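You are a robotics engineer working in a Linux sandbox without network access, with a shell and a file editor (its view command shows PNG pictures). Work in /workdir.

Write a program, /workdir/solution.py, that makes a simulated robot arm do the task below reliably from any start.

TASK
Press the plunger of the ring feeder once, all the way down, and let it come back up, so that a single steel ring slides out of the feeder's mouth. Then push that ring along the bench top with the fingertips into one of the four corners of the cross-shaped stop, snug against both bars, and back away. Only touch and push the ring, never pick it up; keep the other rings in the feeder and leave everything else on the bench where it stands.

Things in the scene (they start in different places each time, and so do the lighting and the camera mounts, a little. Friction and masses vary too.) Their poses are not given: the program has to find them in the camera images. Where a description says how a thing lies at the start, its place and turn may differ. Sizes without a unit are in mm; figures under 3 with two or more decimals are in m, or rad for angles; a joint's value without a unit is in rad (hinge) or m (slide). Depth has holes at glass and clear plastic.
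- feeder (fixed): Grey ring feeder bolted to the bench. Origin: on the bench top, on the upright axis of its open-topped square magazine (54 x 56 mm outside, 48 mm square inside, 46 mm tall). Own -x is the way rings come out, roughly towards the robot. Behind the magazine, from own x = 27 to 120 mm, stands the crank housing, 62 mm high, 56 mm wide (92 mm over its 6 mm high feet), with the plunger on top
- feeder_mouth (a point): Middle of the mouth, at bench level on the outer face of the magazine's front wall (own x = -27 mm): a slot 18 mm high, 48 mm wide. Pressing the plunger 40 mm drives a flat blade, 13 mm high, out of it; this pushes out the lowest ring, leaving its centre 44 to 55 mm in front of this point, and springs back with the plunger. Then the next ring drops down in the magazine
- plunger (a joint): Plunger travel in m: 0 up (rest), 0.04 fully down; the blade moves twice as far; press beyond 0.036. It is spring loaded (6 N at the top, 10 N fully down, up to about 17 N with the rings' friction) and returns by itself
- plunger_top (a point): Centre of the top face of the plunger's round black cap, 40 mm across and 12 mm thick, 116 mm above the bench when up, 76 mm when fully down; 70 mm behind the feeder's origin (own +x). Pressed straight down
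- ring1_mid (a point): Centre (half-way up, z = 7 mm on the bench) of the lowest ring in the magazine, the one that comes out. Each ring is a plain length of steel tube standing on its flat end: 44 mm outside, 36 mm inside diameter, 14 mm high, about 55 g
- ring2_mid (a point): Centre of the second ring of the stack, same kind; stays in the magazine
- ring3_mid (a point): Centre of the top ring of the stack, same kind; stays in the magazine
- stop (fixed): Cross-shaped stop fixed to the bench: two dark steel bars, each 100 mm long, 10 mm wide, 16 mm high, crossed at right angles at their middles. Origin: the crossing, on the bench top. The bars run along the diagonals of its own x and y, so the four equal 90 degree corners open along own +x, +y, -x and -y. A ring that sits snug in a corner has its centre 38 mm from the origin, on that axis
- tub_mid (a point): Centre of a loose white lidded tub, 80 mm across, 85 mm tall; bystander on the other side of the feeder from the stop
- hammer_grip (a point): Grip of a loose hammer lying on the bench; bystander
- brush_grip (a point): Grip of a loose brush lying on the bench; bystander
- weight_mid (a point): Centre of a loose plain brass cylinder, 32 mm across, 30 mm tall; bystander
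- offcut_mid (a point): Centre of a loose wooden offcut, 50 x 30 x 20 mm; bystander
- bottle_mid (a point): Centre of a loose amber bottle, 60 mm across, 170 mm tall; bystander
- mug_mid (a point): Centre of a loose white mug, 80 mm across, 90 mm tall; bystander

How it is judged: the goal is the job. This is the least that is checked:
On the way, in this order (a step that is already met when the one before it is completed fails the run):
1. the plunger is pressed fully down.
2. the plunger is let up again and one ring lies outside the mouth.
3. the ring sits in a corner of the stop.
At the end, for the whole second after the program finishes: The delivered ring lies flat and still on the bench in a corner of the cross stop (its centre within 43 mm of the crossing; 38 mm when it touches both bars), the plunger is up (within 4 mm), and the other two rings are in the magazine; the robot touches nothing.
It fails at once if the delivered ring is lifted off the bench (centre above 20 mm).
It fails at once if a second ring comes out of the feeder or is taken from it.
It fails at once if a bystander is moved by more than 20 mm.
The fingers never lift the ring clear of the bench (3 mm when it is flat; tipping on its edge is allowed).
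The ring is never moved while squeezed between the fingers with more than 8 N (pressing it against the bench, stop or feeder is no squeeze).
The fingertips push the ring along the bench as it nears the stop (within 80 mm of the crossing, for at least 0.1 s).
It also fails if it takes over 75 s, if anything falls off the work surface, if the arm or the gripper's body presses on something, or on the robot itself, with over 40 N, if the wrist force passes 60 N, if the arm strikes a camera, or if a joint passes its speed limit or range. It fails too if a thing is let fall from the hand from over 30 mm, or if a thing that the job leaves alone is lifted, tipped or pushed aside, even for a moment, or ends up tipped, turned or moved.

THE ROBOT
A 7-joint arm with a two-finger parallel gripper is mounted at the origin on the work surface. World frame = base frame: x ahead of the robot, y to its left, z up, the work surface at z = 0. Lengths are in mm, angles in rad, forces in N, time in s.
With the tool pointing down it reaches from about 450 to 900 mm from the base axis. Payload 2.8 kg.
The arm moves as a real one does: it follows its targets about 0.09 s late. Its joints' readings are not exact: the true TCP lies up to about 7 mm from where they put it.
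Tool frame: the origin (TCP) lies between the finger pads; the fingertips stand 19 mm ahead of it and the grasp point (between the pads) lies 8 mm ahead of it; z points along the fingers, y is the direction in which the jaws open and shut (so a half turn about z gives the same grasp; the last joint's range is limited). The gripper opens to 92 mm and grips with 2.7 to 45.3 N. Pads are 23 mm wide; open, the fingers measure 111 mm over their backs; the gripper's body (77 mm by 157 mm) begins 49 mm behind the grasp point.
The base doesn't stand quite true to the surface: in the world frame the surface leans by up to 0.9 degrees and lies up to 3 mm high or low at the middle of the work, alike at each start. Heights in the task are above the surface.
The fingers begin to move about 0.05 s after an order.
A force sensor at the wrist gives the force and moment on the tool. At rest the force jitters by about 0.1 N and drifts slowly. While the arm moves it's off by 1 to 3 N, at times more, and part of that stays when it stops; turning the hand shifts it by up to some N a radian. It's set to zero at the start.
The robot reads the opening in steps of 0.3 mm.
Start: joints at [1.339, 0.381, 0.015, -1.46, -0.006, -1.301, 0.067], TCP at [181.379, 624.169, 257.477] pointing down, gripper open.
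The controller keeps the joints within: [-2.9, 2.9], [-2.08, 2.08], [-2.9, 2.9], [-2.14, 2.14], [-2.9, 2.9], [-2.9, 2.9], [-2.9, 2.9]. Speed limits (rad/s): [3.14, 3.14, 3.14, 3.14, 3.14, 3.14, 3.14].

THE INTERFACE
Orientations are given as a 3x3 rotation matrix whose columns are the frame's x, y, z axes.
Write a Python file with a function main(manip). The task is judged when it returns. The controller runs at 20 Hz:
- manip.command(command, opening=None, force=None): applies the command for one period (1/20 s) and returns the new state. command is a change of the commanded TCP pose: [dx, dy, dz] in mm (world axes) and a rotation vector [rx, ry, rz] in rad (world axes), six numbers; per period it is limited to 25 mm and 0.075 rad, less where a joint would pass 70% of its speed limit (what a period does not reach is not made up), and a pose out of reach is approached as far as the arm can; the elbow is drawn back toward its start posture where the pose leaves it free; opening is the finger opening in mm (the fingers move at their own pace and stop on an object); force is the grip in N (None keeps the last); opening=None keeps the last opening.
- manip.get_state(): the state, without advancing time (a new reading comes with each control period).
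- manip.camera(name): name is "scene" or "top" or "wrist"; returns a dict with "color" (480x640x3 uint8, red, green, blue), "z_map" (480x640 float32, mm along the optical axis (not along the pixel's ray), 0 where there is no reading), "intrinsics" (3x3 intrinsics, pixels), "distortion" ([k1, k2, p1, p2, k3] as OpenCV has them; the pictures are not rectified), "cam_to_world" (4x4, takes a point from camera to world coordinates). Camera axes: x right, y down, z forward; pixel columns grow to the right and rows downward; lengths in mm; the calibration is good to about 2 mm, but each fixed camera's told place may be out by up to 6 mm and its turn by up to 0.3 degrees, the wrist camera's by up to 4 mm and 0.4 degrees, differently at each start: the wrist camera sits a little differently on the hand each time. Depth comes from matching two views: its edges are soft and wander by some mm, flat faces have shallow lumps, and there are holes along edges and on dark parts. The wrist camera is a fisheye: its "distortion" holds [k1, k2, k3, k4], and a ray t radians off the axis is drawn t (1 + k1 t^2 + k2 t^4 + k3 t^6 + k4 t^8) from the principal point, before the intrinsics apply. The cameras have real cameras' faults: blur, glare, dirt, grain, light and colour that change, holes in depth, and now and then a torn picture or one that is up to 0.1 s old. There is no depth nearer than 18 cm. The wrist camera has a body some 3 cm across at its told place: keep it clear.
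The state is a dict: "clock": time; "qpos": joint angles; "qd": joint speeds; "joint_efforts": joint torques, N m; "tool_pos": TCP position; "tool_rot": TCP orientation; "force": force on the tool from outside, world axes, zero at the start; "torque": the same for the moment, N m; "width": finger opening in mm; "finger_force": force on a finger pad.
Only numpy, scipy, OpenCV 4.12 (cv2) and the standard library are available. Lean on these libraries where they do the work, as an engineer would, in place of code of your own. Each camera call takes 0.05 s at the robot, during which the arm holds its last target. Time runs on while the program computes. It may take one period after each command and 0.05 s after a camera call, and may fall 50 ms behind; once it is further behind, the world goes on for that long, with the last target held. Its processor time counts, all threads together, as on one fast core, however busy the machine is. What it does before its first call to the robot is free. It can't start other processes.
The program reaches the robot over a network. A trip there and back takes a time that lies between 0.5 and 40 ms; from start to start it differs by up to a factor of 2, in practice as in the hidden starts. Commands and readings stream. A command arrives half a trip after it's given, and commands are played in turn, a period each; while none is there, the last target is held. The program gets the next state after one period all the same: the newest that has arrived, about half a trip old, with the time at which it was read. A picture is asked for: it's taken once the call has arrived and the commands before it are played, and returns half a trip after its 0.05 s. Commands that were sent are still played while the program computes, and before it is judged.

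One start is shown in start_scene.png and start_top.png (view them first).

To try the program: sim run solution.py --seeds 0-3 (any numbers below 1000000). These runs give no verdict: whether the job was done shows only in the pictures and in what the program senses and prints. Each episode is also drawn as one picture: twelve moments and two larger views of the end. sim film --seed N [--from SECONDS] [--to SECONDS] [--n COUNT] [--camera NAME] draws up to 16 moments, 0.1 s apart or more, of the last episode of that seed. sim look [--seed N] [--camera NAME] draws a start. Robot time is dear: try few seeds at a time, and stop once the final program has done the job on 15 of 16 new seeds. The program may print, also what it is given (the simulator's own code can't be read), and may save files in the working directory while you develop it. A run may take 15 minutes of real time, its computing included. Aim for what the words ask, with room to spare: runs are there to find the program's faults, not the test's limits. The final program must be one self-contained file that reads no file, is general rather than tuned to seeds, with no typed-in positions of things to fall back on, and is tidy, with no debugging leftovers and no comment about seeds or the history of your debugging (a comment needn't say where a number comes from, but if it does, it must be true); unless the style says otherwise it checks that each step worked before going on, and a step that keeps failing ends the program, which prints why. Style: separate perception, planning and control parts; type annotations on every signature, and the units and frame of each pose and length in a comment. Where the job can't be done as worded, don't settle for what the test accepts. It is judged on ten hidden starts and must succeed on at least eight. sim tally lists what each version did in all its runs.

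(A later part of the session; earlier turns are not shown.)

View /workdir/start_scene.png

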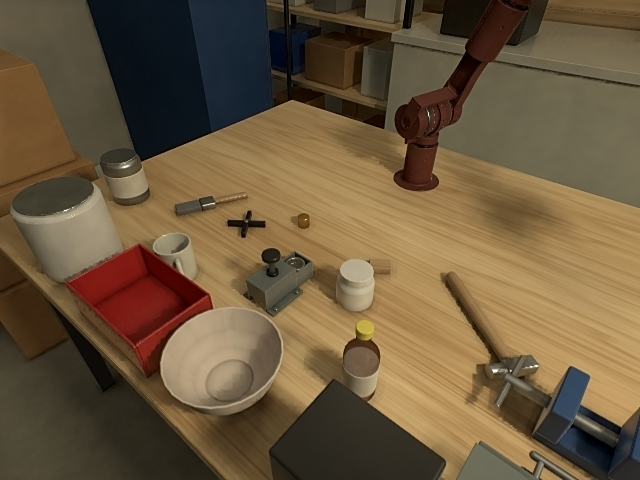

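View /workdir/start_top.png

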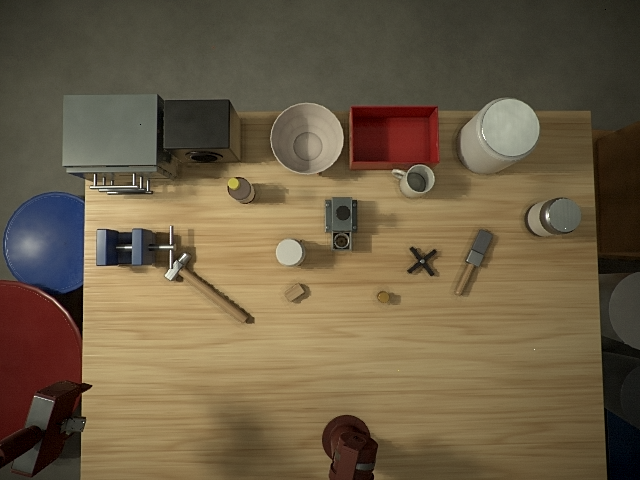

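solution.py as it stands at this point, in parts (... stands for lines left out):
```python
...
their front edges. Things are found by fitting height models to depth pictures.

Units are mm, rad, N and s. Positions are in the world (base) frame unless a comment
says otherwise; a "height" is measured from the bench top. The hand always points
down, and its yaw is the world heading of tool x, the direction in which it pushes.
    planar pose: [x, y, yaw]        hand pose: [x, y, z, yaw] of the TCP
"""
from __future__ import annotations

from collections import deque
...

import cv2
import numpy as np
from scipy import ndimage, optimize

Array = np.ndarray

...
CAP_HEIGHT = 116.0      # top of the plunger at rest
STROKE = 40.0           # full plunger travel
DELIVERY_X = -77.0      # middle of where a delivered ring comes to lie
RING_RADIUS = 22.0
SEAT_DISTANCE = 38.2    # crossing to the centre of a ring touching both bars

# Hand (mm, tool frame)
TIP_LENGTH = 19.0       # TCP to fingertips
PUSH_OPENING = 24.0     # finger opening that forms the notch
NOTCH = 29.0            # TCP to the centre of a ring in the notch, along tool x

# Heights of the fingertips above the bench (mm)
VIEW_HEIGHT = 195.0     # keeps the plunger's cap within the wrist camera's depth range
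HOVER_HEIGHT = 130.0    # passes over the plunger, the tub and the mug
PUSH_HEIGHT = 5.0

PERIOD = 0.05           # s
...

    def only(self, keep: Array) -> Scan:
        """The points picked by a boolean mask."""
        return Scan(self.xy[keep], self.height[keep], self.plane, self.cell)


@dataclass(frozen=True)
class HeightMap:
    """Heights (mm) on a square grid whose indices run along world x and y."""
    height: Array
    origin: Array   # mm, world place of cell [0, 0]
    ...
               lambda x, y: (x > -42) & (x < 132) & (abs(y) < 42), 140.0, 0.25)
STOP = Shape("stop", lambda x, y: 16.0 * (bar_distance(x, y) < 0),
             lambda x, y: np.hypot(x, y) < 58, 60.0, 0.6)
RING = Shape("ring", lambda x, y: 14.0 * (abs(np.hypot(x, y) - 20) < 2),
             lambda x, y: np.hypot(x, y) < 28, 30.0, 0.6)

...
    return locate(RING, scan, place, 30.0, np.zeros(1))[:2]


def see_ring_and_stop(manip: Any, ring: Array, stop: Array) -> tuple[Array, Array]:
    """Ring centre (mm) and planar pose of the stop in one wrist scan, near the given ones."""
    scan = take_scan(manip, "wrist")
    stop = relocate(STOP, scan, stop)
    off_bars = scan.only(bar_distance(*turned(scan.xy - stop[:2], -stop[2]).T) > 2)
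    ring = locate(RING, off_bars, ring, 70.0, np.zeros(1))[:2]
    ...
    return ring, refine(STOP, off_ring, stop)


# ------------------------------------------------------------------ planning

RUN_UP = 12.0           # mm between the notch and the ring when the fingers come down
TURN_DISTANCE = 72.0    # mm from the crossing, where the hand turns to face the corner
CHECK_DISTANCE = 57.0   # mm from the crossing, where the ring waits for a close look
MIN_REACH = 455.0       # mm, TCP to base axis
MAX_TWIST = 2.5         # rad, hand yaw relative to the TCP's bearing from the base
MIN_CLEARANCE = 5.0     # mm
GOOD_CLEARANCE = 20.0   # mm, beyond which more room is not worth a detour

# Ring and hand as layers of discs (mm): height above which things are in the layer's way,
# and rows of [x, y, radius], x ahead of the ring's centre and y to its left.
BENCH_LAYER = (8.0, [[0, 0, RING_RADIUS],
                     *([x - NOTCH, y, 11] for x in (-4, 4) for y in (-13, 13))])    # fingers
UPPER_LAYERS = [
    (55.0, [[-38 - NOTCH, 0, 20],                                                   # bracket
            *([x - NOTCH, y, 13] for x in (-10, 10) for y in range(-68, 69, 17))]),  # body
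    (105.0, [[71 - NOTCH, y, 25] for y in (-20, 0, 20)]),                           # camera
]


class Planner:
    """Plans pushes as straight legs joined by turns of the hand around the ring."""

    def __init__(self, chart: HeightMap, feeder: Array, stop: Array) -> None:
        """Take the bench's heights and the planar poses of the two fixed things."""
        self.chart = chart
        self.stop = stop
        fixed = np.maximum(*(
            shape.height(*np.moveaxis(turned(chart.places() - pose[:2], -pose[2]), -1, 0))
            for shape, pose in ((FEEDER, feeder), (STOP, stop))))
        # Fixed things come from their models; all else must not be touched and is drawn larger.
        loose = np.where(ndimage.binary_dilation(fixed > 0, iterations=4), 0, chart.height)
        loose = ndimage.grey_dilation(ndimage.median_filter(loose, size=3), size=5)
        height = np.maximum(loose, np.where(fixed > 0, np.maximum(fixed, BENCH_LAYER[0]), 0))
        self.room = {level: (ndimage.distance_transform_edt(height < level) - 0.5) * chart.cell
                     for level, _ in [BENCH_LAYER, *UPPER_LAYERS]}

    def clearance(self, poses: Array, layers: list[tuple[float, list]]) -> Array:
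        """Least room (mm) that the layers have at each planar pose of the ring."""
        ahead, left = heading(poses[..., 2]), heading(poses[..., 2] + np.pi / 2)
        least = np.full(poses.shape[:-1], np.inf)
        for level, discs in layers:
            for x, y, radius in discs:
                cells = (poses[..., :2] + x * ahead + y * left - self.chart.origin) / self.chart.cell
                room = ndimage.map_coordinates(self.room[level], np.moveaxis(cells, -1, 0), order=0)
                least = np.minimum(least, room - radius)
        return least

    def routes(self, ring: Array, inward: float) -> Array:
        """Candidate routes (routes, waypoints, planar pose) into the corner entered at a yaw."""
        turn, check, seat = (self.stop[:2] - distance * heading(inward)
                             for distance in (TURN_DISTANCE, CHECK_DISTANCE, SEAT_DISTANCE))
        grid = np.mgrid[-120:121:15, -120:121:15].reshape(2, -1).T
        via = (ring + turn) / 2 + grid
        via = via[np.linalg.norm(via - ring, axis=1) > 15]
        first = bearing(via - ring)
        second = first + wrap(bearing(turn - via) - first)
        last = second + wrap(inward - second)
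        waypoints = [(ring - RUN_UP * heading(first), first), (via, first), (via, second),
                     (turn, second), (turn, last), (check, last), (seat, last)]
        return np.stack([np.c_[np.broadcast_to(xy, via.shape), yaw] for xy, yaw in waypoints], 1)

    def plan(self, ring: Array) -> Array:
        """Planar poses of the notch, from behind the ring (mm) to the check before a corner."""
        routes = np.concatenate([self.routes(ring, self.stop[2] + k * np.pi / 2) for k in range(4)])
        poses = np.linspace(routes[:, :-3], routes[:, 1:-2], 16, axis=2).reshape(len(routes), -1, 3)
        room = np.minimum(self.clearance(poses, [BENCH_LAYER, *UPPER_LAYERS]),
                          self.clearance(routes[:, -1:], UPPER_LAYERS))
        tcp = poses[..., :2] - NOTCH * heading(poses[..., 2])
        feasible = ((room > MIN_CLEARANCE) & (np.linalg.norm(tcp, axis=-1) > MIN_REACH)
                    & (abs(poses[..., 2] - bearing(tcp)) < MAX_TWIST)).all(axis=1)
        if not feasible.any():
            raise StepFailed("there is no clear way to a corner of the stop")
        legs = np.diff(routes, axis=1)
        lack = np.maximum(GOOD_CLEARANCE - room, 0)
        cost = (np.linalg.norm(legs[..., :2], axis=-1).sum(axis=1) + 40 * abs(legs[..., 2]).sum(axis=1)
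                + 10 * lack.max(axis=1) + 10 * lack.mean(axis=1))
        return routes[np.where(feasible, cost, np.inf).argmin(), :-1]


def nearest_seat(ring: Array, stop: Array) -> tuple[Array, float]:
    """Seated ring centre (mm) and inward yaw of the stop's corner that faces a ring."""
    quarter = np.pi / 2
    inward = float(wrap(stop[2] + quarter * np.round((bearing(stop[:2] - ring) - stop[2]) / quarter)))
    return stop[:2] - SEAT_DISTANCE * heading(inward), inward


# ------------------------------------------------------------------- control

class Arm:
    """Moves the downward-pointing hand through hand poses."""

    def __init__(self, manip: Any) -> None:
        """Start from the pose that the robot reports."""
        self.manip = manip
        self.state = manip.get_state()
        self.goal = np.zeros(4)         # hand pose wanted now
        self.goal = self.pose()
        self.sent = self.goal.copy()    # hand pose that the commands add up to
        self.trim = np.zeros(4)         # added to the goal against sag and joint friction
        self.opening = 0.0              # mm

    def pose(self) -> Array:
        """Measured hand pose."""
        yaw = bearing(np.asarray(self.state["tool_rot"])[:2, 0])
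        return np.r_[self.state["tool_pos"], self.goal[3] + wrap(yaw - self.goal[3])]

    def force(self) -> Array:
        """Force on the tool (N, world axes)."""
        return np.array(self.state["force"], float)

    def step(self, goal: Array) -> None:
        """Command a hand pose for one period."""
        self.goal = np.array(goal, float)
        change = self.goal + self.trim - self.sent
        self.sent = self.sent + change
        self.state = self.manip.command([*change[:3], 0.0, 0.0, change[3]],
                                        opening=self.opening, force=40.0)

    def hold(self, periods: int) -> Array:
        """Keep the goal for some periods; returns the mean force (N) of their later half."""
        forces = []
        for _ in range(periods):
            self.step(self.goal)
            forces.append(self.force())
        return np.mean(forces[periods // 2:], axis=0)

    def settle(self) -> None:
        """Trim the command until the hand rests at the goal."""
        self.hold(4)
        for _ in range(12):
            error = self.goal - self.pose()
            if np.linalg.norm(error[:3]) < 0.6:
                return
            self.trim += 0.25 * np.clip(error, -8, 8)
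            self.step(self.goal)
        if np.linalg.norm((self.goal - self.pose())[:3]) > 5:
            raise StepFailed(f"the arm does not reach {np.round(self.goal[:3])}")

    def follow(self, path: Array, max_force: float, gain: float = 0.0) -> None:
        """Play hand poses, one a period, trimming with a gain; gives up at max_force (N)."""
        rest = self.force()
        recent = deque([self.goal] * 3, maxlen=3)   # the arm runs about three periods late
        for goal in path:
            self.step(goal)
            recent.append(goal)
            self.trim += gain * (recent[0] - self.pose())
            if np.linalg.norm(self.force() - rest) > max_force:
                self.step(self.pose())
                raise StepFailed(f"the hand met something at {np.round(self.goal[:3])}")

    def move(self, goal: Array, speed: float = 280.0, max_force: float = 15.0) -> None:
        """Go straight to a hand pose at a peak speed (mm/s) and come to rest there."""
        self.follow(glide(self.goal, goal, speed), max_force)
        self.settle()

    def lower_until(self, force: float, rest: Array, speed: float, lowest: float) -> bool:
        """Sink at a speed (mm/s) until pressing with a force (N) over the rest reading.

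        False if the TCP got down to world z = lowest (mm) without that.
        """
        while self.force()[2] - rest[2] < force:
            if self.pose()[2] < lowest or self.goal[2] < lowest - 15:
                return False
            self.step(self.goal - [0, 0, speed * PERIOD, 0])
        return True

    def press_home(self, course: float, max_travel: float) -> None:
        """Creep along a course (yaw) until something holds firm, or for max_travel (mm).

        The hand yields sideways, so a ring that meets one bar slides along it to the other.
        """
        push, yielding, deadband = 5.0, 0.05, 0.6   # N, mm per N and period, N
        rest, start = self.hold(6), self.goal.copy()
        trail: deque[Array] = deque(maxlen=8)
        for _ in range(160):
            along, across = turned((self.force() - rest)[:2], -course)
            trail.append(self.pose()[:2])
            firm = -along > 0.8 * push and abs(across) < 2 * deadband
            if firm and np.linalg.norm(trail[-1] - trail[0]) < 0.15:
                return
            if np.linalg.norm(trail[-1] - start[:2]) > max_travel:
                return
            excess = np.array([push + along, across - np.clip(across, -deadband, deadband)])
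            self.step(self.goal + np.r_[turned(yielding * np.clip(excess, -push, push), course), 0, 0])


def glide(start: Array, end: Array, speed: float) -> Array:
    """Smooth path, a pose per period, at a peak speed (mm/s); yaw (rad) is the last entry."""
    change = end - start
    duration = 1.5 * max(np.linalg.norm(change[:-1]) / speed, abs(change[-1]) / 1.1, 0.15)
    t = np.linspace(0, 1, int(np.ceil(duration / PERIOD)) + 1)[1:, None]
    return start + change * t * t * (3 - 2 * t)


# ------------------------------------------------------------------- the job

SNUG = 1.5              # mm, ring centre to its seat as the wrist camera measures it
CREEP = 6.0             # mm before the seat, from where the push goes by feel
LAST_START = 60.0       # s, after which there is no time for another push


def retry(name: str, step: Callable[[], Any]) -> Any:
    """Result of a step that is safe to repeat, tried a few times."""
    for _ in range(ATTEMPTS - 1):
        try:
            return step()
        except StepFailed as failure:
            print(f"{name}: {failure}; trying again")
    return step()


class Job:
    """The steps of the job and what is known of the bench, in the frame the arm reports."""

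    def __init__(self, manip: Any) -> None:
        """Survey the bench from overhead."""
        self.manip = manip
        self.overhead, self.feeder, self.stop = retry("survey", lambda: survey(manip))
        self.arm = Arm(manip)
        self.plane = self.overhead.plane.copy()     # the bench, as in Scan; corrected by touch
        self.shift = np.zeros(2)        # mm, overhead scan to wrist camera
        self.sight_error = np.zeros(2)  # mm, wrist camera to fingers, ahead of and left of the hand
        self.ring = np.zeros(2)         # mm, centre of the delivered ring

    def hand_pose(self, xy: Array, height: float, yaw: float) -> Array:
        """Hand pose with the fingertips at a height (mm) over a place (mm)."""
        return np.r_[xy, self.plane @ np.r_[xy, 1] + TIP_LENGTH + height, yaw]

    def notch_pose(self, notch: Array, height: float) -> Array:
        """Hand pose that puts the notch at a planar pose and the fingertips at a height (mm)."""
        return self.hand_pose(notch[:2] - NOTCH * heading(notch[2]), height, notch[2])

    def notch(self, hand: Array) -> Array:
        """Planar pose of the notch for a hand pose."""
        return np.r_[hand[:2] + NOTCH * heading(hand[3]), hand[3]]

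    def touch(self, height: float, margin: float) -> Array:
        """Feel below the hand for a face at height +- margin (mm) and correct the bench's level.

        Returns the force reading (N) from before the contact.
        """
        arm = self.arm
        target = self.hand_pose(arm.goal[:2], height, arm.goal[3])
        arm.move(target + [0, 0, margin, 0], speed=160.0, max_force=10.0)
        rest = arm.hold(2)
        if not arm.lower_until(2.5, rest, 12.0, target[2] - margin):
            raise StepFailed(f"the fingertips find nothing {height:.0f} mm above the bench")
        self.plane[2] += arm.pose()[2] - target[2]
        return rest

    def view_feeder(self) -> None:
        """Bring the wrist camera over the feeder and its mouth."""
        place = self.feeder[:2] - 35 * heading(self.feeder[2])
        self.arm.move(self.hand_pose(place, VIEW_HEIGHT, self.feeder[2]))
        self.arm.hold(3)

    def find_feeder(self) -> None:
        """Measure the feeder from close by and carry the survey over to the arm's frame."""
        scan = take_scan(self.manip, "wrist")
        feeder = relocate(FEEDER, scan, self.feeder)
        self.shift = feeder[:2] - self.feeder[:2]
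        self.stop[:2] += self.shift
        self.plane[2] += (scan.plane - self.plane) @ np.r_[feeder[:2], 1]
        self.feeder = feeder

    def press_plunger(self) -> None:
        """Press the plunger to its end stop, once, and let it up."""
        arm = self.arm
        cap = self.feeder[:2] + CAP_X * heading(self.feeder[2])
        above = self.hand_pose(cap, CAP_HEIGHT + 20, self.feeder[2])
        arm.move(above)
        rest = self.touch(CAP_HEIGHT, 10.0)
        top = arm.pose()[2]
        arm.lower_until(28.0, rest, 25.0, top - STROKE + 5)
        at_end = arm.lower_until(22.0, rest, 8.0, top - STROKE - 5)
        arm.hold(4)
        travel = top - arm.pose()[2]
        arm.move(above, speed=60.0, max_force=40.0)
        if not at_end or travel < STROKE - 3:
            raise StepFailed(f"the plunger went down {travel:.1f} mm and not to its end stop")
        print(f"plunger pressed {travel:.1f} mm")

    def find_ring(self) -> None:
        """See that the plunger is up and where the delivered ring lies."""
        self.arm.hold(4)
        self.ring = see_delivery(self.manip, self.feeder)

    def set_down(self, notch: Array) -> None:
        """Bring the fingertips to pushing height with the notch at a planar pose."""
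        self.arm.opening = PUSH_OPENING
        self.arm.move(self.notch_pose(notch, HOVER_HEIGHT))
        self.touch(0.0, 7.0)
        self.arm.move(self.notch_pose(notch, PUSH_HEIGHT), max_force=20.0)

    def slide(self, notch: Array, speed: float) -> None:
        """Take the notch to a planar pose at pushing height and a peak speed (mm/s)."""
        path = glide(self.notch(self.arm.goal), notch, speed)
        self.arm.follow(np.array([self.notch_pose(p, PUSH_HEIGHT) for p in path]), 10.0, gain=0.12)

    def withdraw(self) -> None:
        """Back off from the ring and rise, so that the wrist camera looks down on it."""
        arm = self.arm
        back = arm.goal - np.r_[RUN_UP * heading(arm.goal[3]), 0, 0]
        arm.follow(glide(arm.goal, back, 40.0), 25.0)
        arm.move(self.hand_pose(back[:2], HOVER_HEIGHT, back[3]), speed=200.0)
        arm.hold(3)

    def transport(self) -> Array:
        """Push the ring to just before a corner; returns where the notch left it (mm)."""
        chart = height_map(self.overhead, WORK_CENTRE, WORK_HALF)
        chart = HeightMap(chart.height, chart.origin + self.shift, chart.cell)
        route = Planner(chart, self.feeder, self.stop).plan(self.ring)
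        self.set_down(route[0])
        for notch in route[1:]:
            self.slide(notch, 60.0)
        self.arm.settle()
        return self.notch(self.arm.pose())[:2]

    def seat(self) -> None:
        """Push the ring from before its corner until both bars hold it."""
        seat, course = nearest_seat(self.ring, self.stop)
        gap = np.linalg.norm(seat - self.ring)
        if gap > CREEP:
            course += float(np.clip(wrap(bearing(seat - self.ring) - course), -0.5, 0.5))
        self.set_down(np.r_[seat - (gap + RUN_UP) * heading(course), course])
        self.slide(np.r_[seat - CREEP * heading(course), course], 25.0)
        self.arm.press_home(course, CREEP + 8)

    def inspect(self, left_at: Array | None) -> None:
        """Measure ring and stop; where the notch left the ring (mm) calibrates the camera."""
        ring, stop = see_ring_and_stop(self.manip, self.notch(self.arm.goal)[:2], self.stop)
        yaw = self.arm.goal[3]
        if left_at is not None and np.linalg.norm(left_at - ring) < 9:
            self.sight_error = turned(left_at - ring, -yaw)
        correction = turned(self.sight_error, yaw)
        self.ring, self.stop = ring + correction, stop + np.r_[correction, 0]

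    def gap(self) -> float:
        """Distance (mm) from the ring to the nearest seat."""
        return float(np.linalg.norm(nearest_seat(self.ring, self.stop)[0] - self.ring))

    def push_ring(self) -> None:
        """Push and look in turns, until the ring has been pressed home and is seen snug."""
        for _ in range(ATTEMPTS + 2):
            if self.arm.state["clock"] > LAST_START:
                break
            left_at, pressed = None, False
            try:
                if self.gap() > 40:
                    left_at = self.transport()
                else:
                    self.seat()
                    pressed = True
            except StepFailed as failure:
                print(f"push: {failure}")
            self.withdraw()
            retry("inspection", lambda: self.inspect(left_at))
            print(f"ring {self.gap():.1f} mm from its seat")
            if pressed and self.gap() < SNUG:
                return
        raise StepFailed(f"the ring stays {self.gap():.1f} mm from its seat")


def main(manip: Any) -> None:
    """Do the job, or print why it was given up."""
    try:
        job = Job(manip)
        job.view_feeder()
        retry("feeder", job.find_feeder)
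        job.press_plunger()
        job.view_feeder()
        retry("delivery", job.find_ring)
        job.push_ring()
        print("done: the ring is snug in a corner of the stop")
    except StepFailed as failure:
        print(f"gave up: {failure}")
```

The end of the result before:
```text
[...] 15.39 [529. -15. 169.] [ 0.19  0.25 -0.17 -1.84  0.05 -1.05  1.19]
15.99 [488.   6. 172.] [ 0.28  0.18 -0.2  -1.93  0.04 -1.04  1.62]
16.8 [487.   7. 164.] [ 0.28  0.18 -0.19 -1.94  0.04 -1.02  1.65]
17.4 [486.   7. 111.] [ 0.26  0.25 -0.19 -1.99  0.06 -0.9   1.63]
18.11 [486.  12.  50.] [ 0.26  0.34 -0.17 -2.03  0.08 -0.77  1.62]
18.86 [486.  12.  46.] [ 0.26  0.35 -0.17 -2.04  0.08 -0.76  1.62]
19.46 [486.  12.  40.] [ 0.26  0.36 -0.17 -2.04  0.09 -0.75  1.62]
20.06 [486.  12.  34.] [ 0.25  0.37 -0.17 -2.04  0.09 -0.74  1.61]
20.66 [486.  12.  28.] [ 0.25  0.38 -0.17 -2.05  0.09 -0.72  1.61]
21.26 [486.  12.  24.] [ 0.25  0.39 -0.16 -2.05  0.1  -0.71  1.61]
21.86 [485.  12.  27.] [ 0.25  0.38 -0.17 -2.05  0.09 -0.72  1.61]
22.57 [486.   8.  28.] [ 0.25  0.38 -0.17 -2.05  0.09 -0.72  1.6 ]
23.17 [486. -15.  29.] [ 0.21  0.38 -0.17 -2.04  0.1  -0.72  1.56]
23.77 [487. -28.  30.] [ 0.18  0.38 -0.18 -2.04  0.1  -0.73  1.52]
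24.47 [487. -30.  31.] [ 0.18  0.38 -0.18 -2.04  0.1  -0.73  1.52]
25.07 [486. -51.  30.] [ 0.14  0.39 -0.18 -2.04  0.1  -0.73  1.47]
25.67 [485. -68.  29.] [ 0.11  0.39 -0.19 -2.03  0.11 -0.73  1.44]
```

```bash
cd /workdir; python3 - <<'E'
s=open('solution.py').read()
a=s.index("# ------------------------------------------------------------------ planning"); 
head=s[:a]
head=head.replace('''says otherwise; a "height" is measured from the bench top. The hand always points
down, and its yaw is the world heading of tool x, the direction in which it pushes.
    planar pose: [x, y, yaw]        hand pose: [x, y, z, yaw] of the TCP
''','''says otherwise; a "height" is measured from the bench top.
    planar pose: [x, y, yaw]; for the notch, the ring's centre and the way the notch faces
    hand pose:   [x, y, z, yaw, pitch] of the TCP; yaw is the heading of tool x, and pitch
                 tips the hand from straight down, its body towards tool +x
''')
head=head.replace("from scipy import ndimage, optimize\n","from scipy import ndimage, optimize, sparse\nfrom scipy.sparse.csgraph import dijkstra\nfrom scipy.spatial.transform import Rotation\n")
head=head.replace('''PUSH_OPENING = 24.0     # finger opening that forms the notch
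NOTCH = 29.0            # TCP to the centre of a ring in the notch, along tool x
''','''TIP_HALF_WIDTH = 11.0   # TCP to a fingertip's edge, along tool x
PUSH_OPENING = 24.0     # finger opening that forms the notch
''').replace("PUSH_HEIGHT = 5.0","PUSH_HEIGHT = 6.5").replace("RING_RADIUS = 22.0\n","RING_RADIUS = 22.0\nRING_HEIGHT = 14.0\n").replace("14.0 * (abs(np.hypot","RING_HEIGHT * (abs(np.hypot")
head=head.replace('''def see_ring_and_stop(manip: Any, ring: Array, stop: Array) -> tuple[Array, Array]:
    """Ring centre (mm) and planar pose of the stop in one wrist scan, near the given ones."""
    scan = take_scan(manip, "wrist")
''','''def see_ring_and_stop(scan: Scan, ring: Array, stop: Array) -> tuple[Array, Array]:
    """Ring centre (mm) and planar pose of the stop in a wrist scan, near the given ones."""
''')
head=head.replace('''        return Scan(self.xy[keep], self.height[keep], self.plane, self.cell)
''','''        return Scan(self.xy[keep], self.height[keep], self.plane, self.cell)

    def level(self, place: Array) -> float:
        """World z (mm) of the bench at a place (mm)."""
        return float(self.plane @ np.r_[place, 1])
''')
body='''# ------------------------------------------------------------------ planning

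RUN_UP = 11.0           # mm between the notch and the ring when the fingers come down
GATE_DISTANCE = 70.0    # mm from the crossing, where a route joins a corner's axis
CHECK_DISTANCE = 57.0   # mm from the crossing, where the ring waits for a close look
MAX_SKEW = 0.33         # rad between the way the notch faces and the way the ring goes
TURN_LENGTH = 50.0      # mm of pushing that count as much as turning the hand by 1 rad
MIN_CLEARANCE = 2.0     # mm
GOOD_CLEARANCE = 20.0   # mm, beyond which more room is not worth a detour
WRIST_LENGTH = 300.0    # mm, TCP to the arm's wrist
MIN_REACH = 450.0       # mm, base axis to the wrist, with the hand at the bench
MAX_TWIST = 2.3         # rad, hand yaw relative to the hand's bearing from the base

# The hand as discs (mm): tool x, tool y, height above the fingertips, radius.
HAND_DISCS = np.array(
    [[x, y, 0, 11] for x in (-4, 4) for y in (-13, 13)]                         # fingers
    + [[0, y, z, 22] for y in range(-57, 58, 19) for z in (60, 110)]            # body
    + [[x, y, z, 8] for x in (-15, 15) for y in (-73, 73) for z in (60, 110)]   # its corners
    + [[-38, 0, 60, 20], [71, -19, 120, 25]], float)                            # bracket, camera


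def hand_rotation(yaw: float, pitch: float) -> Rotation:
    """Tool orientation in the world for a hand pose's yaw and pitch (rad)."""
    return Rotation.from_euler("xyz", [np.pi, pitch, yaw])


@dataclass(frozen=True)
class Stance:
    """How the hand is held behind the ring."""
    facing: int         # +1 to push along tool +x, -1 along tool -x, which needs less room behind
    lean: float         # rad, of the hand's body forward over the ring
    surcharge: float    # mm of route length that the planner adds for using it

    def place(self, tool: Array) -> Array:
        """Points [tool x, tool y, above the tips] as [ahead of the ring, left of it, height], mm."""
        edge = (np.sqrt(RING_RADIUS ** 2 - (PUSH_OPENING / 2) ** 2)
                + (RING_HEIGHT - PUSH_HEIGHT) * np.tan(self.lean))
        from_edge = tool * [self.facing, -self.facing, 1] - [TIP_HALF_WIDTH, 0, 0]
        return Rotation.from_euler("y", self.lean).apply(from_edge) + [-edge, 0, PUSH_HEIGHT]

    def tool_yaw(self, notch: Array) -> Array:
        """Hand yaw (rad), within half a turn of the ring's bearing, for planar pose(s)."""
        outward = bearing(notch[..., :2])
        return outward + wrap(notch[..., 2] + np.pi * (self.facing < 0) - outward)


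STANCES = (Stance(1, 0.0, 0.0), Stance(-1, 0.0, 20.0), Stance(-1, 0.35, 80.0))


def obstacle_map(chart: HeightMap, feeder: Array, stop: Array) -> HeightMap:
    """Heights to keep clear of: fixed things from their models, all others drawn larger."""
    fixed = np.maximum(*(
        shape.height(*np.moveaxis(turned(chart.places() - pose[:2], -pose[2]), -1, 0))
        for shape, pose in ((FEEDER, feeder), (STOP, stop))))
    loose = np.where(ndimage.binary_dilation(fixed > 0, iterations=4), 0, chart.height)
    loose = ndimage.grey_dilation(ndimage.median_filter(loose, size=3), size=5)
    height = np.maximum(np.where(loose > 8, loose + 10, 0),
                        np.where(fixed > 0, np.maximum(fixed, RING_HEIGHT), 0))
    return HeightMap(height, chart.origin, chart.cell)


class Planner:
    """Finds the cheapest push over a lattice of planar poses of the notch."""

    PITCH = 6.0     # mm between lattice points
    YAWS = 24

    def __init__(self, obstacles: HeightMap, ring: Array, stop: Array) -> None:
        """Lay the lattice through the ring's centre (mm) and around the stop's planar pose."""
        self.obstacles = obstacles
        self.stop = stop
        self.distances: dict[int, Array] = {}
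        low = np.floor((np.minimum(stop[:2] - ring, 0) - 100) / self.PITCH).astype(int)
        high = np.ceil((np.maximum(stop[:2] - ring, 0) + 100) / self.PITCH).astype(int)
        index = np.moveaxis(np.indices((*(high - low + 1), self.YAWS)), 0, -1)
        self.poses = (index + [*low, 0]) * [self.PITCH, self.PITCH, 2 * np.pi / self.YAWS] + [*ring, 0]
        self.start = tuple(-low)

    def distance(self, places: Array, height: float) -> Array:
        """Distance (mm) from places (mm) to anything that comes within 3 mm of a height (mm)."""
        chart, level = self.obstacles, int(height - 3)
        if level not in self.distances:
            free = ndimage.distance_transform_edt(chart.height < level)
            self.distances[level] = (free - 0.5) * chart.cell
        cells = np.moveaxis((places - chart.origin) / chart.cell, -1, 0)
        return ndimage.map_coordinates(self.distances[level], cells, order=0)

    def hand_room(self, poses: Array, stance: Stance) -> Array:
        """Room (mm) that the hand has, to things and to the arm's limits, at planar poses."""
        ahead, left = heading(poses[..., 2]), heading(poses[..., 2] + np.pi / 2)
        wrist = poses[..., :2] + stance.place(np.array([0, 0, TIP_LENGTH + WRIST_LENGTH]))[0] * ahead
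        room = np.linalg.norm(wrist, axis=-1) - MIN_REACH
        for (x, y, height), radius in zip(stance.place(HAND_DISCS[:, :3]), HAND_DISCS[:, 3]):
            underside = max(height - radius * np.sin(stance.lean), PUSH_HEIGHT)
            room = np.minimum(room, self.distance(poses[..., :2] + x * ahead + y * left, underside) - radius)
        return np.where(abs(stance.tool_yaw(poses) - bearing(poses[..., :2])) < MAX_TWIST, room, -1)

    @staticmethod
    def toll(room: Array) -> Array:
        """Cost of a mm of pushing with so much room (mm)."""
        return np.where(room > MIN_CLEARANCE, 1 + (np.maximum(GOOD_CLEARANCE - room, 0) / 6) ** 2, np.inf)

    def graph(self, stance: Stance) -> sparse.csr_matrix:
        """Costs of the moves between lattice poses; the last node leads to each run-up."""
        toll = self.toll(np.minimum(self.hand_room(self.poses, stance),
                                    self.distance(self.poses[..., :2], PUSH_HEIGHT) - RING_RADIUS))
        toll[[0, 1, -2, -1]] = toll[:, [0, 1, -2, -1]] = np.inf    # no moves across the border
        node = np.arange(toll.size).reshape(toll.shape)
        yaws = self.poses[0, 0, :, 2]
        moves = [((0, 0, turn), np.full(self.YAWS, TURN_LENGTH * yaws[1])) for turn in (-1, 1)]
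        for step in np.mgrid[-2:3, -2:3].reshape(2, -1).T:
            if np.gcd(*step) == 1:
                skew = abs(wrap(bearing(step) - yaws)) / MAX_SKEW
                length = self.PITCH * np.linalg.norm(step) * (1 + 0.3 * skew ** 2)
                moves.append(((*step, 0), np.where(skew < 1, length, np.inf)))
        edges = []
        for shift, length in moves:
            target = np.roll(node, np.negative(shift), axis=(0, 1, 2))
            cost = length * (toll + toll.flat[target]) / 2
            usable = np.isfinite(cost)
            edges.append((cost[usable], node[usable], target[usable]))
        run_ups = self.poses[self.start] - np.c_[RUN_UP * heading(yaws), np.zeros(self.YAWS)]
        cost = 20 * self.toll(self.hand_room(run_ups, stance))
        edges.append((cost, np.full(self.YAWS, toll.size), node[self.start]))
        cost, source, target = map(np.concatenate, zip(*edges))
        return sparse.csr_matrix((cost, (source, target)), shape=(toll.size + 1,) * 2)

    def cheapest(self, stance: Stance) -> tuple[float, Array]:
        """Cost and planar poses of the best route in a stance, from the ring to a check."""
        poses = self.poses.reshape(-1, 3)
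        costs, previous = dijkstra(self.graph(stance), indices=len(poses), return_predecessors=True)
        best_cost, best = np.inf, np.empty((0, 3))
        for inward in self.stop[2] + np.pi / 2 * np.arange(4):
            gate, check, seat = (self.stop[:2] - distance * heading(inward)
                                 for distance in (GATE_DISTANCE, CHECK_DISTANCE, SEAT_DISTANCE))
            miss, skew = np.linalg.norm(poses[:, :2] - gate, axis=1), abs(wrap(poses[:, 2] - inward))
            ending = np.c_[[gate, check, seat], np.full(3, inward)]
            last = 12 * self.toll(self.hand_room(ending, stance)).sum()
            total = np.where((miss < self.PITCH) & (skew < MAX_SKEW),
                             costs[:-1] + 3 * (miss + TURN_LENGTH * skew) + last, np.inf)
            if total.min() < best_cost:
                nodes = [total.argmin()]
                while previous[nodes[-1]] != len(poses):
                    nodes.append(previous[nodes[-1]])
                best_cost, best = total.min(), np.vstack([poses[nodes[::-1]], ending[1]])
        return best_cost + stance.surcharge, best

    def plan(self) -> tuple[Stance, Array]:
        """Stance and smooth route: planar poses a mm apart, from the run-up to the check."""
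        cost, route, stance = min(((*self.cheapest(s), s) for s in STANCES), key=lambda c: c[0])
        if np.isinf(cost):
            raise StepFailed("there is no clear way to a corner of the stop")
        route = np.vstack([route[0] - np.r_[RUN_UP * heading(route[0, 2]), 0], route])
        route[:, 2] = np.unwrap(route[:, 2])
        along = np.r_[0, np.linalg.norm(np.diff(route, axis=0) * [1, 1, TURN_LENGTH], axis=1).cumsum()]
        even = interp1d(along, route, axis=0)(np.linspace(0, along[-1], int(along[-1]) + 1))
        padded = np.pad(even, ((24, 24), (0, 0)), mode="reflect", reflect_type="odd")
        return stance, ndimage.gaussian_filter1d(padded, 6.0, axis=0)[24:-24]


def nearest_seat(ring: Array, stop: Array) -> tuple[Array, float]:
    """Seated ring centre (mm) and inward yaw (rad) of the stop's corner that faces a ring."""
    quarter = np.pi / 2
    inward = stop[2] + quarter * np.round((bearing(stop[:2] - ring) - stop[2]) / quarter)
    return stop[:2] - SEAT_DISTANCE * heading(inward), float(inward)


# ------------------------------------------------------------------- control

def ease(duration: float) -> Array:
    """Smooth progress from 0 to 1 over a duration (s), per period; it peaks at 1.5 / duration."""
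    t = np.linspace(0, 1, int(np.ceil(max(duration, 0.2) / PERIOD)) + 1)[1:]
    return t * t * (3 - 2 * t)


def glide(start: Array, end: Array, speed: float) -> Array:
    """Hand poses, one a period, on a straight line at a peak speed (mm/s)."""
    change = end - start
    duration = 1.5 * max(np.linalg.norm(change[:3]) / speed, np.linalg.norm(change[3:]) / 1.2)
    return start + change * ease(duration)[:, None]


class Arm:
    """Moves the hand through hand poses."""

    def __init__(self, manip: Any) -> None:
        """Start from the pose that the robot reports."""
        self.manip = manip
        self.state = manip.get_state()
        self.goal = np.zeros(5)         # hand pose wanted now
        self.goal = self.pose()
        self.sent = self.goal.copy()    # hand pose that the commands add up to
        self.trim = np.zeros(5)         # added to the goal against sag and joint friction
        self.opening = 0.0              # mm

    def pose(self) -> Array:
        """Measured hand pose."""
        _, pitch, yaw = Rotation.from_matrix(self.state["tool_rot"]).as_euler("xyz")
        return np.r_[self.state["tool_pos"], self.goal[3] + wrap(yaw - self.goal[3]), pitch]

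    def force(self) -> Array:
        """Force on the tool (N, world axes)."""
        return np.array(self.state["force"], float)

    def step(self, goal: Array) -> None:
        """Command a hand pose for one period."""
        self.goal = np.array(goal, float)
        before, self.sent = self.sent, self.goal + self.trim
        turn = hand_rotation(*self.sent[3:]) * hand_rotation(*before[3:]).inv()
        self.state = self.manip.command([*(self.sent - before)[:3], *turn.as_rotvec()],
                                        opening=self.opening, force=40.0)

    def nudge(self, offset: Array) -> None:
        """Command the goal, moved by a world offset (mm), for one period."""
        self.step(self.goal + np.r_[offset, 0, 0])

    def hold(self, periods: int) -> Array:
        """Keep the goal for some periods; returns the mean force (N) of their later half."""
        forces = []
        for _ in range(periods):
            self.step(self.goal)
            forces.append(self.force())
        return np.mean(forces[periods // 2:], axis=0)

    def settle(self) -> None:
        """Trim the command until the hand rests at the goal."""
        self.hold(4)
        for _ in range(12):
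            error = self.goal - self.pose()
            if np.linalg.norm(error[:3]) < 0.6:
                return
            self.trim += 0.25 * np.clip(error, -8, 8)
            self.step(self.goal)
        if np.linalg.norm((self.goal - self.pose())[:3]) > 5:
            raise StepFailed(f"the arm does not reach {np.round(self.goal[:3])}")

    def follow(self, path: Array, max_force: float, gain: float = 0.0) -> None:
        """Play hand poses, one a period, trimming with a gain; gives up at max_force (N)."""
        rest = self.force()
        recent = deque([self.goal] * 3, maxlen=3)   # the arm runs two to three periods late
        for goal in path:
            self.step(goal)
            recent.append(goal)
            self.trim += gain * (recent[0] - self.pose())
            if np.linalg.norm(self.force() - rest) > max_force:
                self.step(self.pose())
                raise StepFailed(f"the hand met something at {np.round(self.goal[:3])}")

    def move(self, goal: Array, speed: float = 280.0, max_force: float = 15.0) -> None:
        """Go straight to a hand pose at a peak speed (mm/s) and come to rest there."""
        self.follow(glide(self.goal, goal, speed), max_force)
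        self.settle()

    def lower_until(self, force: float, rest: Array, speed: float, lowest: float) -> bool:
        """Sink at a speed (mm/s) until pressing with a force (N) over the rest reading.

        False if the TCP got down to world z = lowest (mm) without that.
        """
        while self.force()[2] - rest[2] < force:
            if self.pose()[2] < lowest or self.goal[2] < lowest - 15:
                return False
            self.nudge(np.array([0, 0, -speed * PERIOD]))
        return True

    def press_home(self, course: float, max_travel: float) -> bool:
        """Creep along a course (rad), at most max_travel (mm); True once something holds firm.

        The hand yields sideways, so a ring that meets one bar slides along it to the other.
        """
        push, yielding, deadband = 5.0, 0.05, 0.6   # N, mm per N and period, N
        rest, start = self.hold(6), self.pose()[:2]
        trail: deque[Array] = deque(maxlen=8)
        for _ in range(140):
            along, across = turned((self.force() - rest)[:2], -course)
            trail.append(self.pose()[:2])
            loaded = -along > 0.8 * push and abs(across) < 2 * deadband
            if loaded and np.linalg.norm(trail[-1] - trail[0]) < 0.15:
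                return True
            if np.linalg.norm(trail[-1] - start) > max_travel:
                break
            excess = np.array([push + along, across - np.clip(across, -deadband, deadband)])
            self.nudge(np.r_[turned(yielding * np.clip(excess, -push, push), course), 0])
        return False


# ------------------------------------------------------------------- the job

SNUG = 1.5              # mm, ring centre to its seat as the wrist camera measures it
CREEP = 6.0             # mm before the seat, from where the push goes by feel
LAST_START = 60.0       # s, after which there is no time for another push


def retry(name: str, step: Callable[[], Any]) -> Any:
    """Result of a step that is safe to repeat, tried a few times."""
    for _ in range(ATTEMPTS - 1):
        try:
            return step()
        except StepFailed as failure:
            print(f"{name}: {failure}; trying again")
    return step()


class Job:
    """The steps of the job and what is known of the bench, in the frame the arm reports."""

    def __init__(self, manip: Any) -> None:
        """Survey the bench from overhead."""
        self.manip = manip
        scan, self.feeder, self.stop = retry("survey", lambda: survey(manip))   # planar poses
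        self.chart = height_map(scan, WORK_CENTRE, WORK_HALF)
        self.plane = scan.plane.copy()  # the bench, as in Scan; its level is corrected on the way
        self.level_error = 0.0          # mm, bench level by touch less that by the wrist camera
        self.sight_error = np.zeros(2)  # mm, wrist camera to fingers, along and left of tool x
        self.ring = np.zeros(2)         # mm, centre of the delivered ring
        self.stance = STANCES[0]
        self.arm = Arm(manip)

    def level(self, place: Array) -> float:
        """World z (mm) of the bench at a place (mm)."""
        return float(self.plane @ np.r_[place, 1])

    def upright_pose(self, place: Array, height: float, yaw: float) -> Array:
        """Hand pose pointing straight down, the fingertips at a height (mm) over a place (mm)."""
        return np.r_[place, self.level(place) + TIP_LENGTH + height, yaw, 0.0]

    def pushing_pose(self, notch: Array, height: float = PUSH_HEIGHT) -> Array:
        """Hand pose that puts the notch at a planar pose and the fingertips at a height (mm)."""
        ahead, _, above = self.stance.place(np.array([0, 0, TIP_LENGTH]))
        place = notch[:2] + ahead * heading(notch[2])
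        return np.r_[place, self.level(place) + above + height - PUSH_HEIGHT,
                     self.stance.tool_yaw(notch), self.stance.facing * self.stance.lean]

    def notch(self) -> Array:
        """Planar pose of the notch as measured now, the hand being in its stance."""
        hand = self.arm.pose()
        yaw = hand[3] + np.pi * (self.stance.facing < 0)
        return np.r_[hand[:2] - self.stance.place(np.array([0, 0, TIP_LENGTH]))[0] * heading(yaw), yaw]

    def view_feeder(self) -> None:
        """Bring the wrist camera over the feeder and its mouth."""
        place = self.feeder[:2] - 35 * heading(self.feeder[2])
        self.arm.move(self.upright_pose(place, VIEW_HEIGHT, self.feeder[2]))
        self.arm.hold(3)

    def find_feeder(self) -> None:
        """Measure the feeder from close by and carry the survey over to the arm's frame."""
        scan = take_scan(self.manip, "wrist")
        feeder = relocate(FEEDER, scan, self.feeder)
        shift = feeder[:2] - self.feeder[:2]
        self.feeder, self.stop = feeder, self.stop + np.r_[shift, 0]
        self.chart = HeightMap(self.chart.height, self.chart.origin + shift, self.chart.cell)
        self.plane[2] += scan.level(feeder[:2]) - self.level(feeder[:2])

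    def press_plunger(self) -> None:
        """Press the plunger to its end stop, once, and let it up; its top gives the true level."""
        arm = self.arm
        cap = self.feeder[:2] + CAP_X * heading(self.feeder[2])
        above = self.upright_pose(cap, CAP_HEIGHT + 12, self.feeder[2])
        expected = self.upright_pose(cap, CAP_HEIGHT, self.feeder[2])[2]
        arm.move(above, speed=150.0)
        rest = arm.hold(4)
        if not arm.lower_until(2.5, rest, 12.0, expected - 9):
            arm.move(above)
            raise StepFailed("the fingertips do not find the plunger")
        top = arm.pose()[2]
        self.level_error = top - expected
        self.plane[2] += self.level_error
        arm.lower_until(28.0, rest, 25.0, top - STROKE + 5)
        at_end = arm.lower_until(22.0, rest, 10.0, top - STROKE - 5)
        arm.hold(4)
        travel = top - arm.pose()[2]
        arm.move(above + [0, 0, 8, 0, 0], speed=60.0, max_force=40.0)
        if not at_end or travel < STROKE - 3:
            raise StepFailed(f"the plunger went down {travel:.1f} mm and not to its end stop")
        print(f"plunger pressed {travel:.1f} mm")

    def find_ring(self) -> None:
        """See that the plunger is up and where the delivered ring lies."""
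        self.ring = see_delivery(self.manip, self.feeder)

    def set_down(self, notch: Array) -> None:
        """Bring the fingertips down to pushing height with the notch at a planar pose."""
        self.arm.opening = PUSH_OPENING
        self.arm.move(self.pushing_pose(notch, HOVER_HEIGHT))
        self.arm.move(self.pushing_pose(notch, RING_HEIGHT + 8), speed=180.0, max_force=10.0)
        self.arm.move(self.pushing_pose(notch), speed=30.0, max_force=6.0)

    def slide(self, route: Array, duration: float) -> None:
        """Take the notch through evenly spaced planar poses in a duration (s)."""
        notches = interp1d(np.linspace(0, 1, len(route)), route, axis=0)(ease(duration))
        self.arm.follow(np.array([self.pushing_pose(notch) for notch in notches]), 10.0, gain=0.1)

    def transport(self) -> Array:
        """Push the ring to just before a corner; returns where the notch left it (mm)."""
        obstacles = obstacle_map(self.chart, self.feeder, self.stop)
        self.stance, route = Planner(obstacles, self.ring, self.stop).plan()
        self.set_down(route[0])
        self.slide(route, len(route) / 36.0)
        self.arm.settle()
        return self.notch()[:2]

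    def seat(self) -> bool:
        """Push the ring from before its corner into it; True if the stop was felt to hold it."""
        seat, course = nearest_seat(self.ring, self.stop)
        gap = self.gap()
        if gap > CREEP:
            course += float(np.clip(wrap(bearing(seat - self.ring) - course), -0.4, 0.4))
        route = np.array([[*(seat - back * heading(course)), course]
                          for back in (gap + RUN_UP, CREEP)])
        self.set_down(route[0])
        self.slide(route, 1.5)
        return self.arm.press_home(course, CREEP + 8)

    def withdraw(self) -> Array:
        """Back off, rise and bring the wrist camera over the ring; returns that place (mm)."""
        arm, notch = self.arm, self.notch()
        back = arm.goal - np.r_[8 * heading(notch[2]), 0, 0, 0]
        arm.follow(glide(arm.goal, back, 30.0), 25.0)
        above = np.r_[back[:2], self.level(back[:2]) + TIP_LENGTH + HOVER_HEIGHT, back[3:]]
        arm.follow(glide(back, above, 220.0), 25.0)
        arm.move(self.upright_pose(notch[:2] - 55 * heading(back[3]), HOVER_HEIGHT, back[3]))
        arm.hold(3)
        return notch[:2]

    def inspect(self, near: Array, left_at: Array | None) -> None:
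        """Measure ring and stop near a place (mm).

        Where the notch left the ring (mm), if known, calibrates the camera against the fingers.
        """
        scan = take_scan(self.manip, "wrist")
        ring, stop = see_ring_and_stop(scan, near, self.stop)
        yaw = self.arm.goal[3]
        if left_at is not None and np.linalg.norm(left_at - ring) < 9:
            self.sight_error = turned(left_at - ring, -yaw)
        correction = turned(self.sight_error, yaw)
        self.ring, self.stop = ring + correction, stop + np.r_[correction, 0]
        self.plane[2] += scan.level(ring) + self.level_error - self.level(ring)

    def gap(self) -> float:
        """Distance (mm) from the ring to the nearest seat."""
        return float(np.linalg.norm(nearest_seat(self.ring, self.stop)[0] - self.ring))

    def push_ring(self) -> None:
        """Push and look in turns, until the ring is both felt and seen to be snug."""
        for _ in range(ATTEMPTS + 1):
            if self.arm.state["clock"] > LAST_START:
                break
            left_at, held = None, False
            try:
                if self.gap() > 35:
                    left_at = self.transport()
                else:
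                    held = self.seat()
            except StepFailed as failure:
                print(f"push: {failure}")
            near = self.withdraw()
            retry("inspection", lambda: self.inspect(near, left_at))
            print(f"ring {self.gap():.1f} mm from its seat")
            if held and self.gap() < SNUG:
                return
        raise StepFailed(f"the ring is not both felt and seen snug ({self.gap():.1f} mm off)")


'''
tail=s[s.index("def main("):]
head=head.replace("from scipy.sparse.csgraph","from scipy.interpolate import interp1d\nfrom scipy.sparse.csgraph")
open('solution.py','w').write(head+body+tail)
E
cat > t2.py <<'E'
import solution as S, pickle, numpy as np, cv2, time, itertools,os
np.set_printoptions(precision=2,suppress=True)
class M:
    def __init__(s,f): s.f=itertools.cycle(f)
    def camera(s,n): return next(s.f)
if not os.path.exists('sv.pkl'): pickle.dump([(l.split()[1],S.survey(M(pickle.load(open(l.split()[-1],'rb'))['top']))) for l in open('seeds.txt')],open('sv.pkl','wb'))
ims=[]
for n,(sc,F,T) in pickle.load(open('sv.pkl','rb')):
    t1=time.process_time()
    ch=S.obstacle_map(S.height_map(sc,S.WORK_CENTRE,S.WORK_HALF),F,T);ring=F[:2]-73*S.heading(F[2]); P=S.Planner(ch,ring,T)
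    im=cv2.applyColorMap(np.clip((ch.height+10)/130*255,0,255).astype(np.uint8),cv2.COLORMAP_TURBO)
    im=cv2.resize(im,None,fx=2,fy=2,interpolation=0)
    try:
        st,r=P.plan(); t=time.process_time()-t1
        d=np.diff(r,axis=0); mv=np.linalg.norm(d[:,:2],axis=1)>.3
        print(n,st,len(r),'hand',P.hand_room(r,st).min().round(),'ring',(P.distance(r[:-15,:2],6.5)-22).min().round(),'skew',abs(S.wrap(S.bearing(d[:,:2])-r[1:,2]))[mv].max().round(2),round(t,2),np.array([P.cheapest(s)[0] for s in S.STANCES]))
        px=lambda p: tuple(int(v) for v in ((p-ch.origin)/ch.cell*2+.5)[::-1])
        for p in r[::12]: cv2.circle(im,px(p[:2]),15,(255,255,255))
        for p in r[[0,-1]]:
            for q,rad in zip(st.place(S.HAND_DISCS[:,:3]),S.HAND_DISCS[:,3]):
                if q[2]<90: cv2.circle(im,px(p[:2]+S.turned(q[:2],p[2])),int(rad/ch.cell*2),(0,0,255))
    except S.StepFailed as e: print(n,e)
    ims.append(im[::-1,::-1][100:380,130:550][:280,:420])
cv2.imwrite('m.png',np.vstack([np.hstack(ims[i:i+4]) for i in range(0,20,4)]))
E
python3 t2.py
```

View /workdir/m.png

```text
10: Stance(facing=1, lean=0.0, surcharge=0.0) 150 hand 17.0 ring 21.0 skew 0.23 0.59 [216.7  236.7  302.73]
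11: Stance(facing=1, lean=0.0, surcharge=0.0) 274 hand 6.0 ring 17.0 skew 0.29 0.59 [519.53 539.53 623.78]
12: Stance(facing=1, lean=0.0, surcharge=0.0) 250 hand 16.0 ring 17.0 skew 0.25 0.62 [321.07 341.07 440.16]
13: Stance(facing=1, lean=0.0, surcharge=0.0) 122 hand 17.0 ring 16.0 skew 0.38 0.52 [188.8  208.8  269.14]
14: Stance(facing=1, lean=0.0, surcharge=0.0) 249 hand 19.0 ring 17.0 skew 0.3 0.6 [321.01 498.46 855.67]
15: Stance(facing=1, lean=0.0, surcharge=0.0) 111 hand 17.0 ring 20.0 skew 0.23 0.52 [170.9  190.9  251.83]
16: Stance(facing=-1, lean=0.0, surcharge=20.0) 276 hand 20.0 ring 18.0 skew 0.24 0.63 [431.85 348.57 414.02]
17: Stance(facing=1, lean=0.0, surcharge=0.0) 285 hand 16.0 ring 17.0 skew 0.32 0.78 [351.93 377.42 507.17]
18: Stance(facing=1, lean=0.0, surcharge=0.0) 207 hand 19.0 ring 20.0 skew 0.35 1.72 [ 277.34  862.16 1147.35]
19: Stance(facing=1, lean=0.0, surcharge=0.0) 201 hand 17.0 ring 21.0 skew 0.23 0.62 [281.64 301.64 363.57]
20: Stance(facing=1, lean=0.0, surcharge=0.0) 157 hand 8.0 ring 18.0 skew 0.34 0.47 [352.9 372.9 580.2]
21: there is no clear way to a corner of the stop
22: Stance(facing=1, lean=0.0, surcharge=0.0) 220 hand 16.0 ring 22.0 skew 0.24 0.62 [289.53 309.53 389.28]
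23: Stance(facing=1, lean=0.0, surcharge=0.0) 151 hand 21.0 ring 20.0 skew 0.26 0.46 [204.18 224.18 285.15]
24: Stance(facing=1, lean=0.0, surcharge=0.0) 171 hand 20.0 ring 20.0 skew 0.26 0.46 [244.45 264.45 335.37]
25: Stance(facing=1, lean=0.0, surcharge=0.0) 259 hand 23.0 ring 20.0 skew 0.26 0.62 [329.   349.   408.43]
26: Stance(facing=1, lean=0.0, surcharge=0.0) 392 hand -0.0 ring 2.0 skew 0.4 0.45 [1258.42     inf     inf]
27: Stance(facing=1, lean=0.0, surcharge=0.0) 171 hand 8.0 ring 16.0 skew 0.34 0.59 [375.32 418.51 673.62]
28: Stance(facing=-1, lean=0.0, surcharge=20.0) 214 hand 16.0 ring 17.0 skew 0.24 0.67 [   inf 305.2  383.97]
29: Stance(facing=-1, lean=0.0, surcharge=20.0) 269 hand 17.0 ring 16.0 skew 0.26 0.53 [   inf 371.76 424.53]
```

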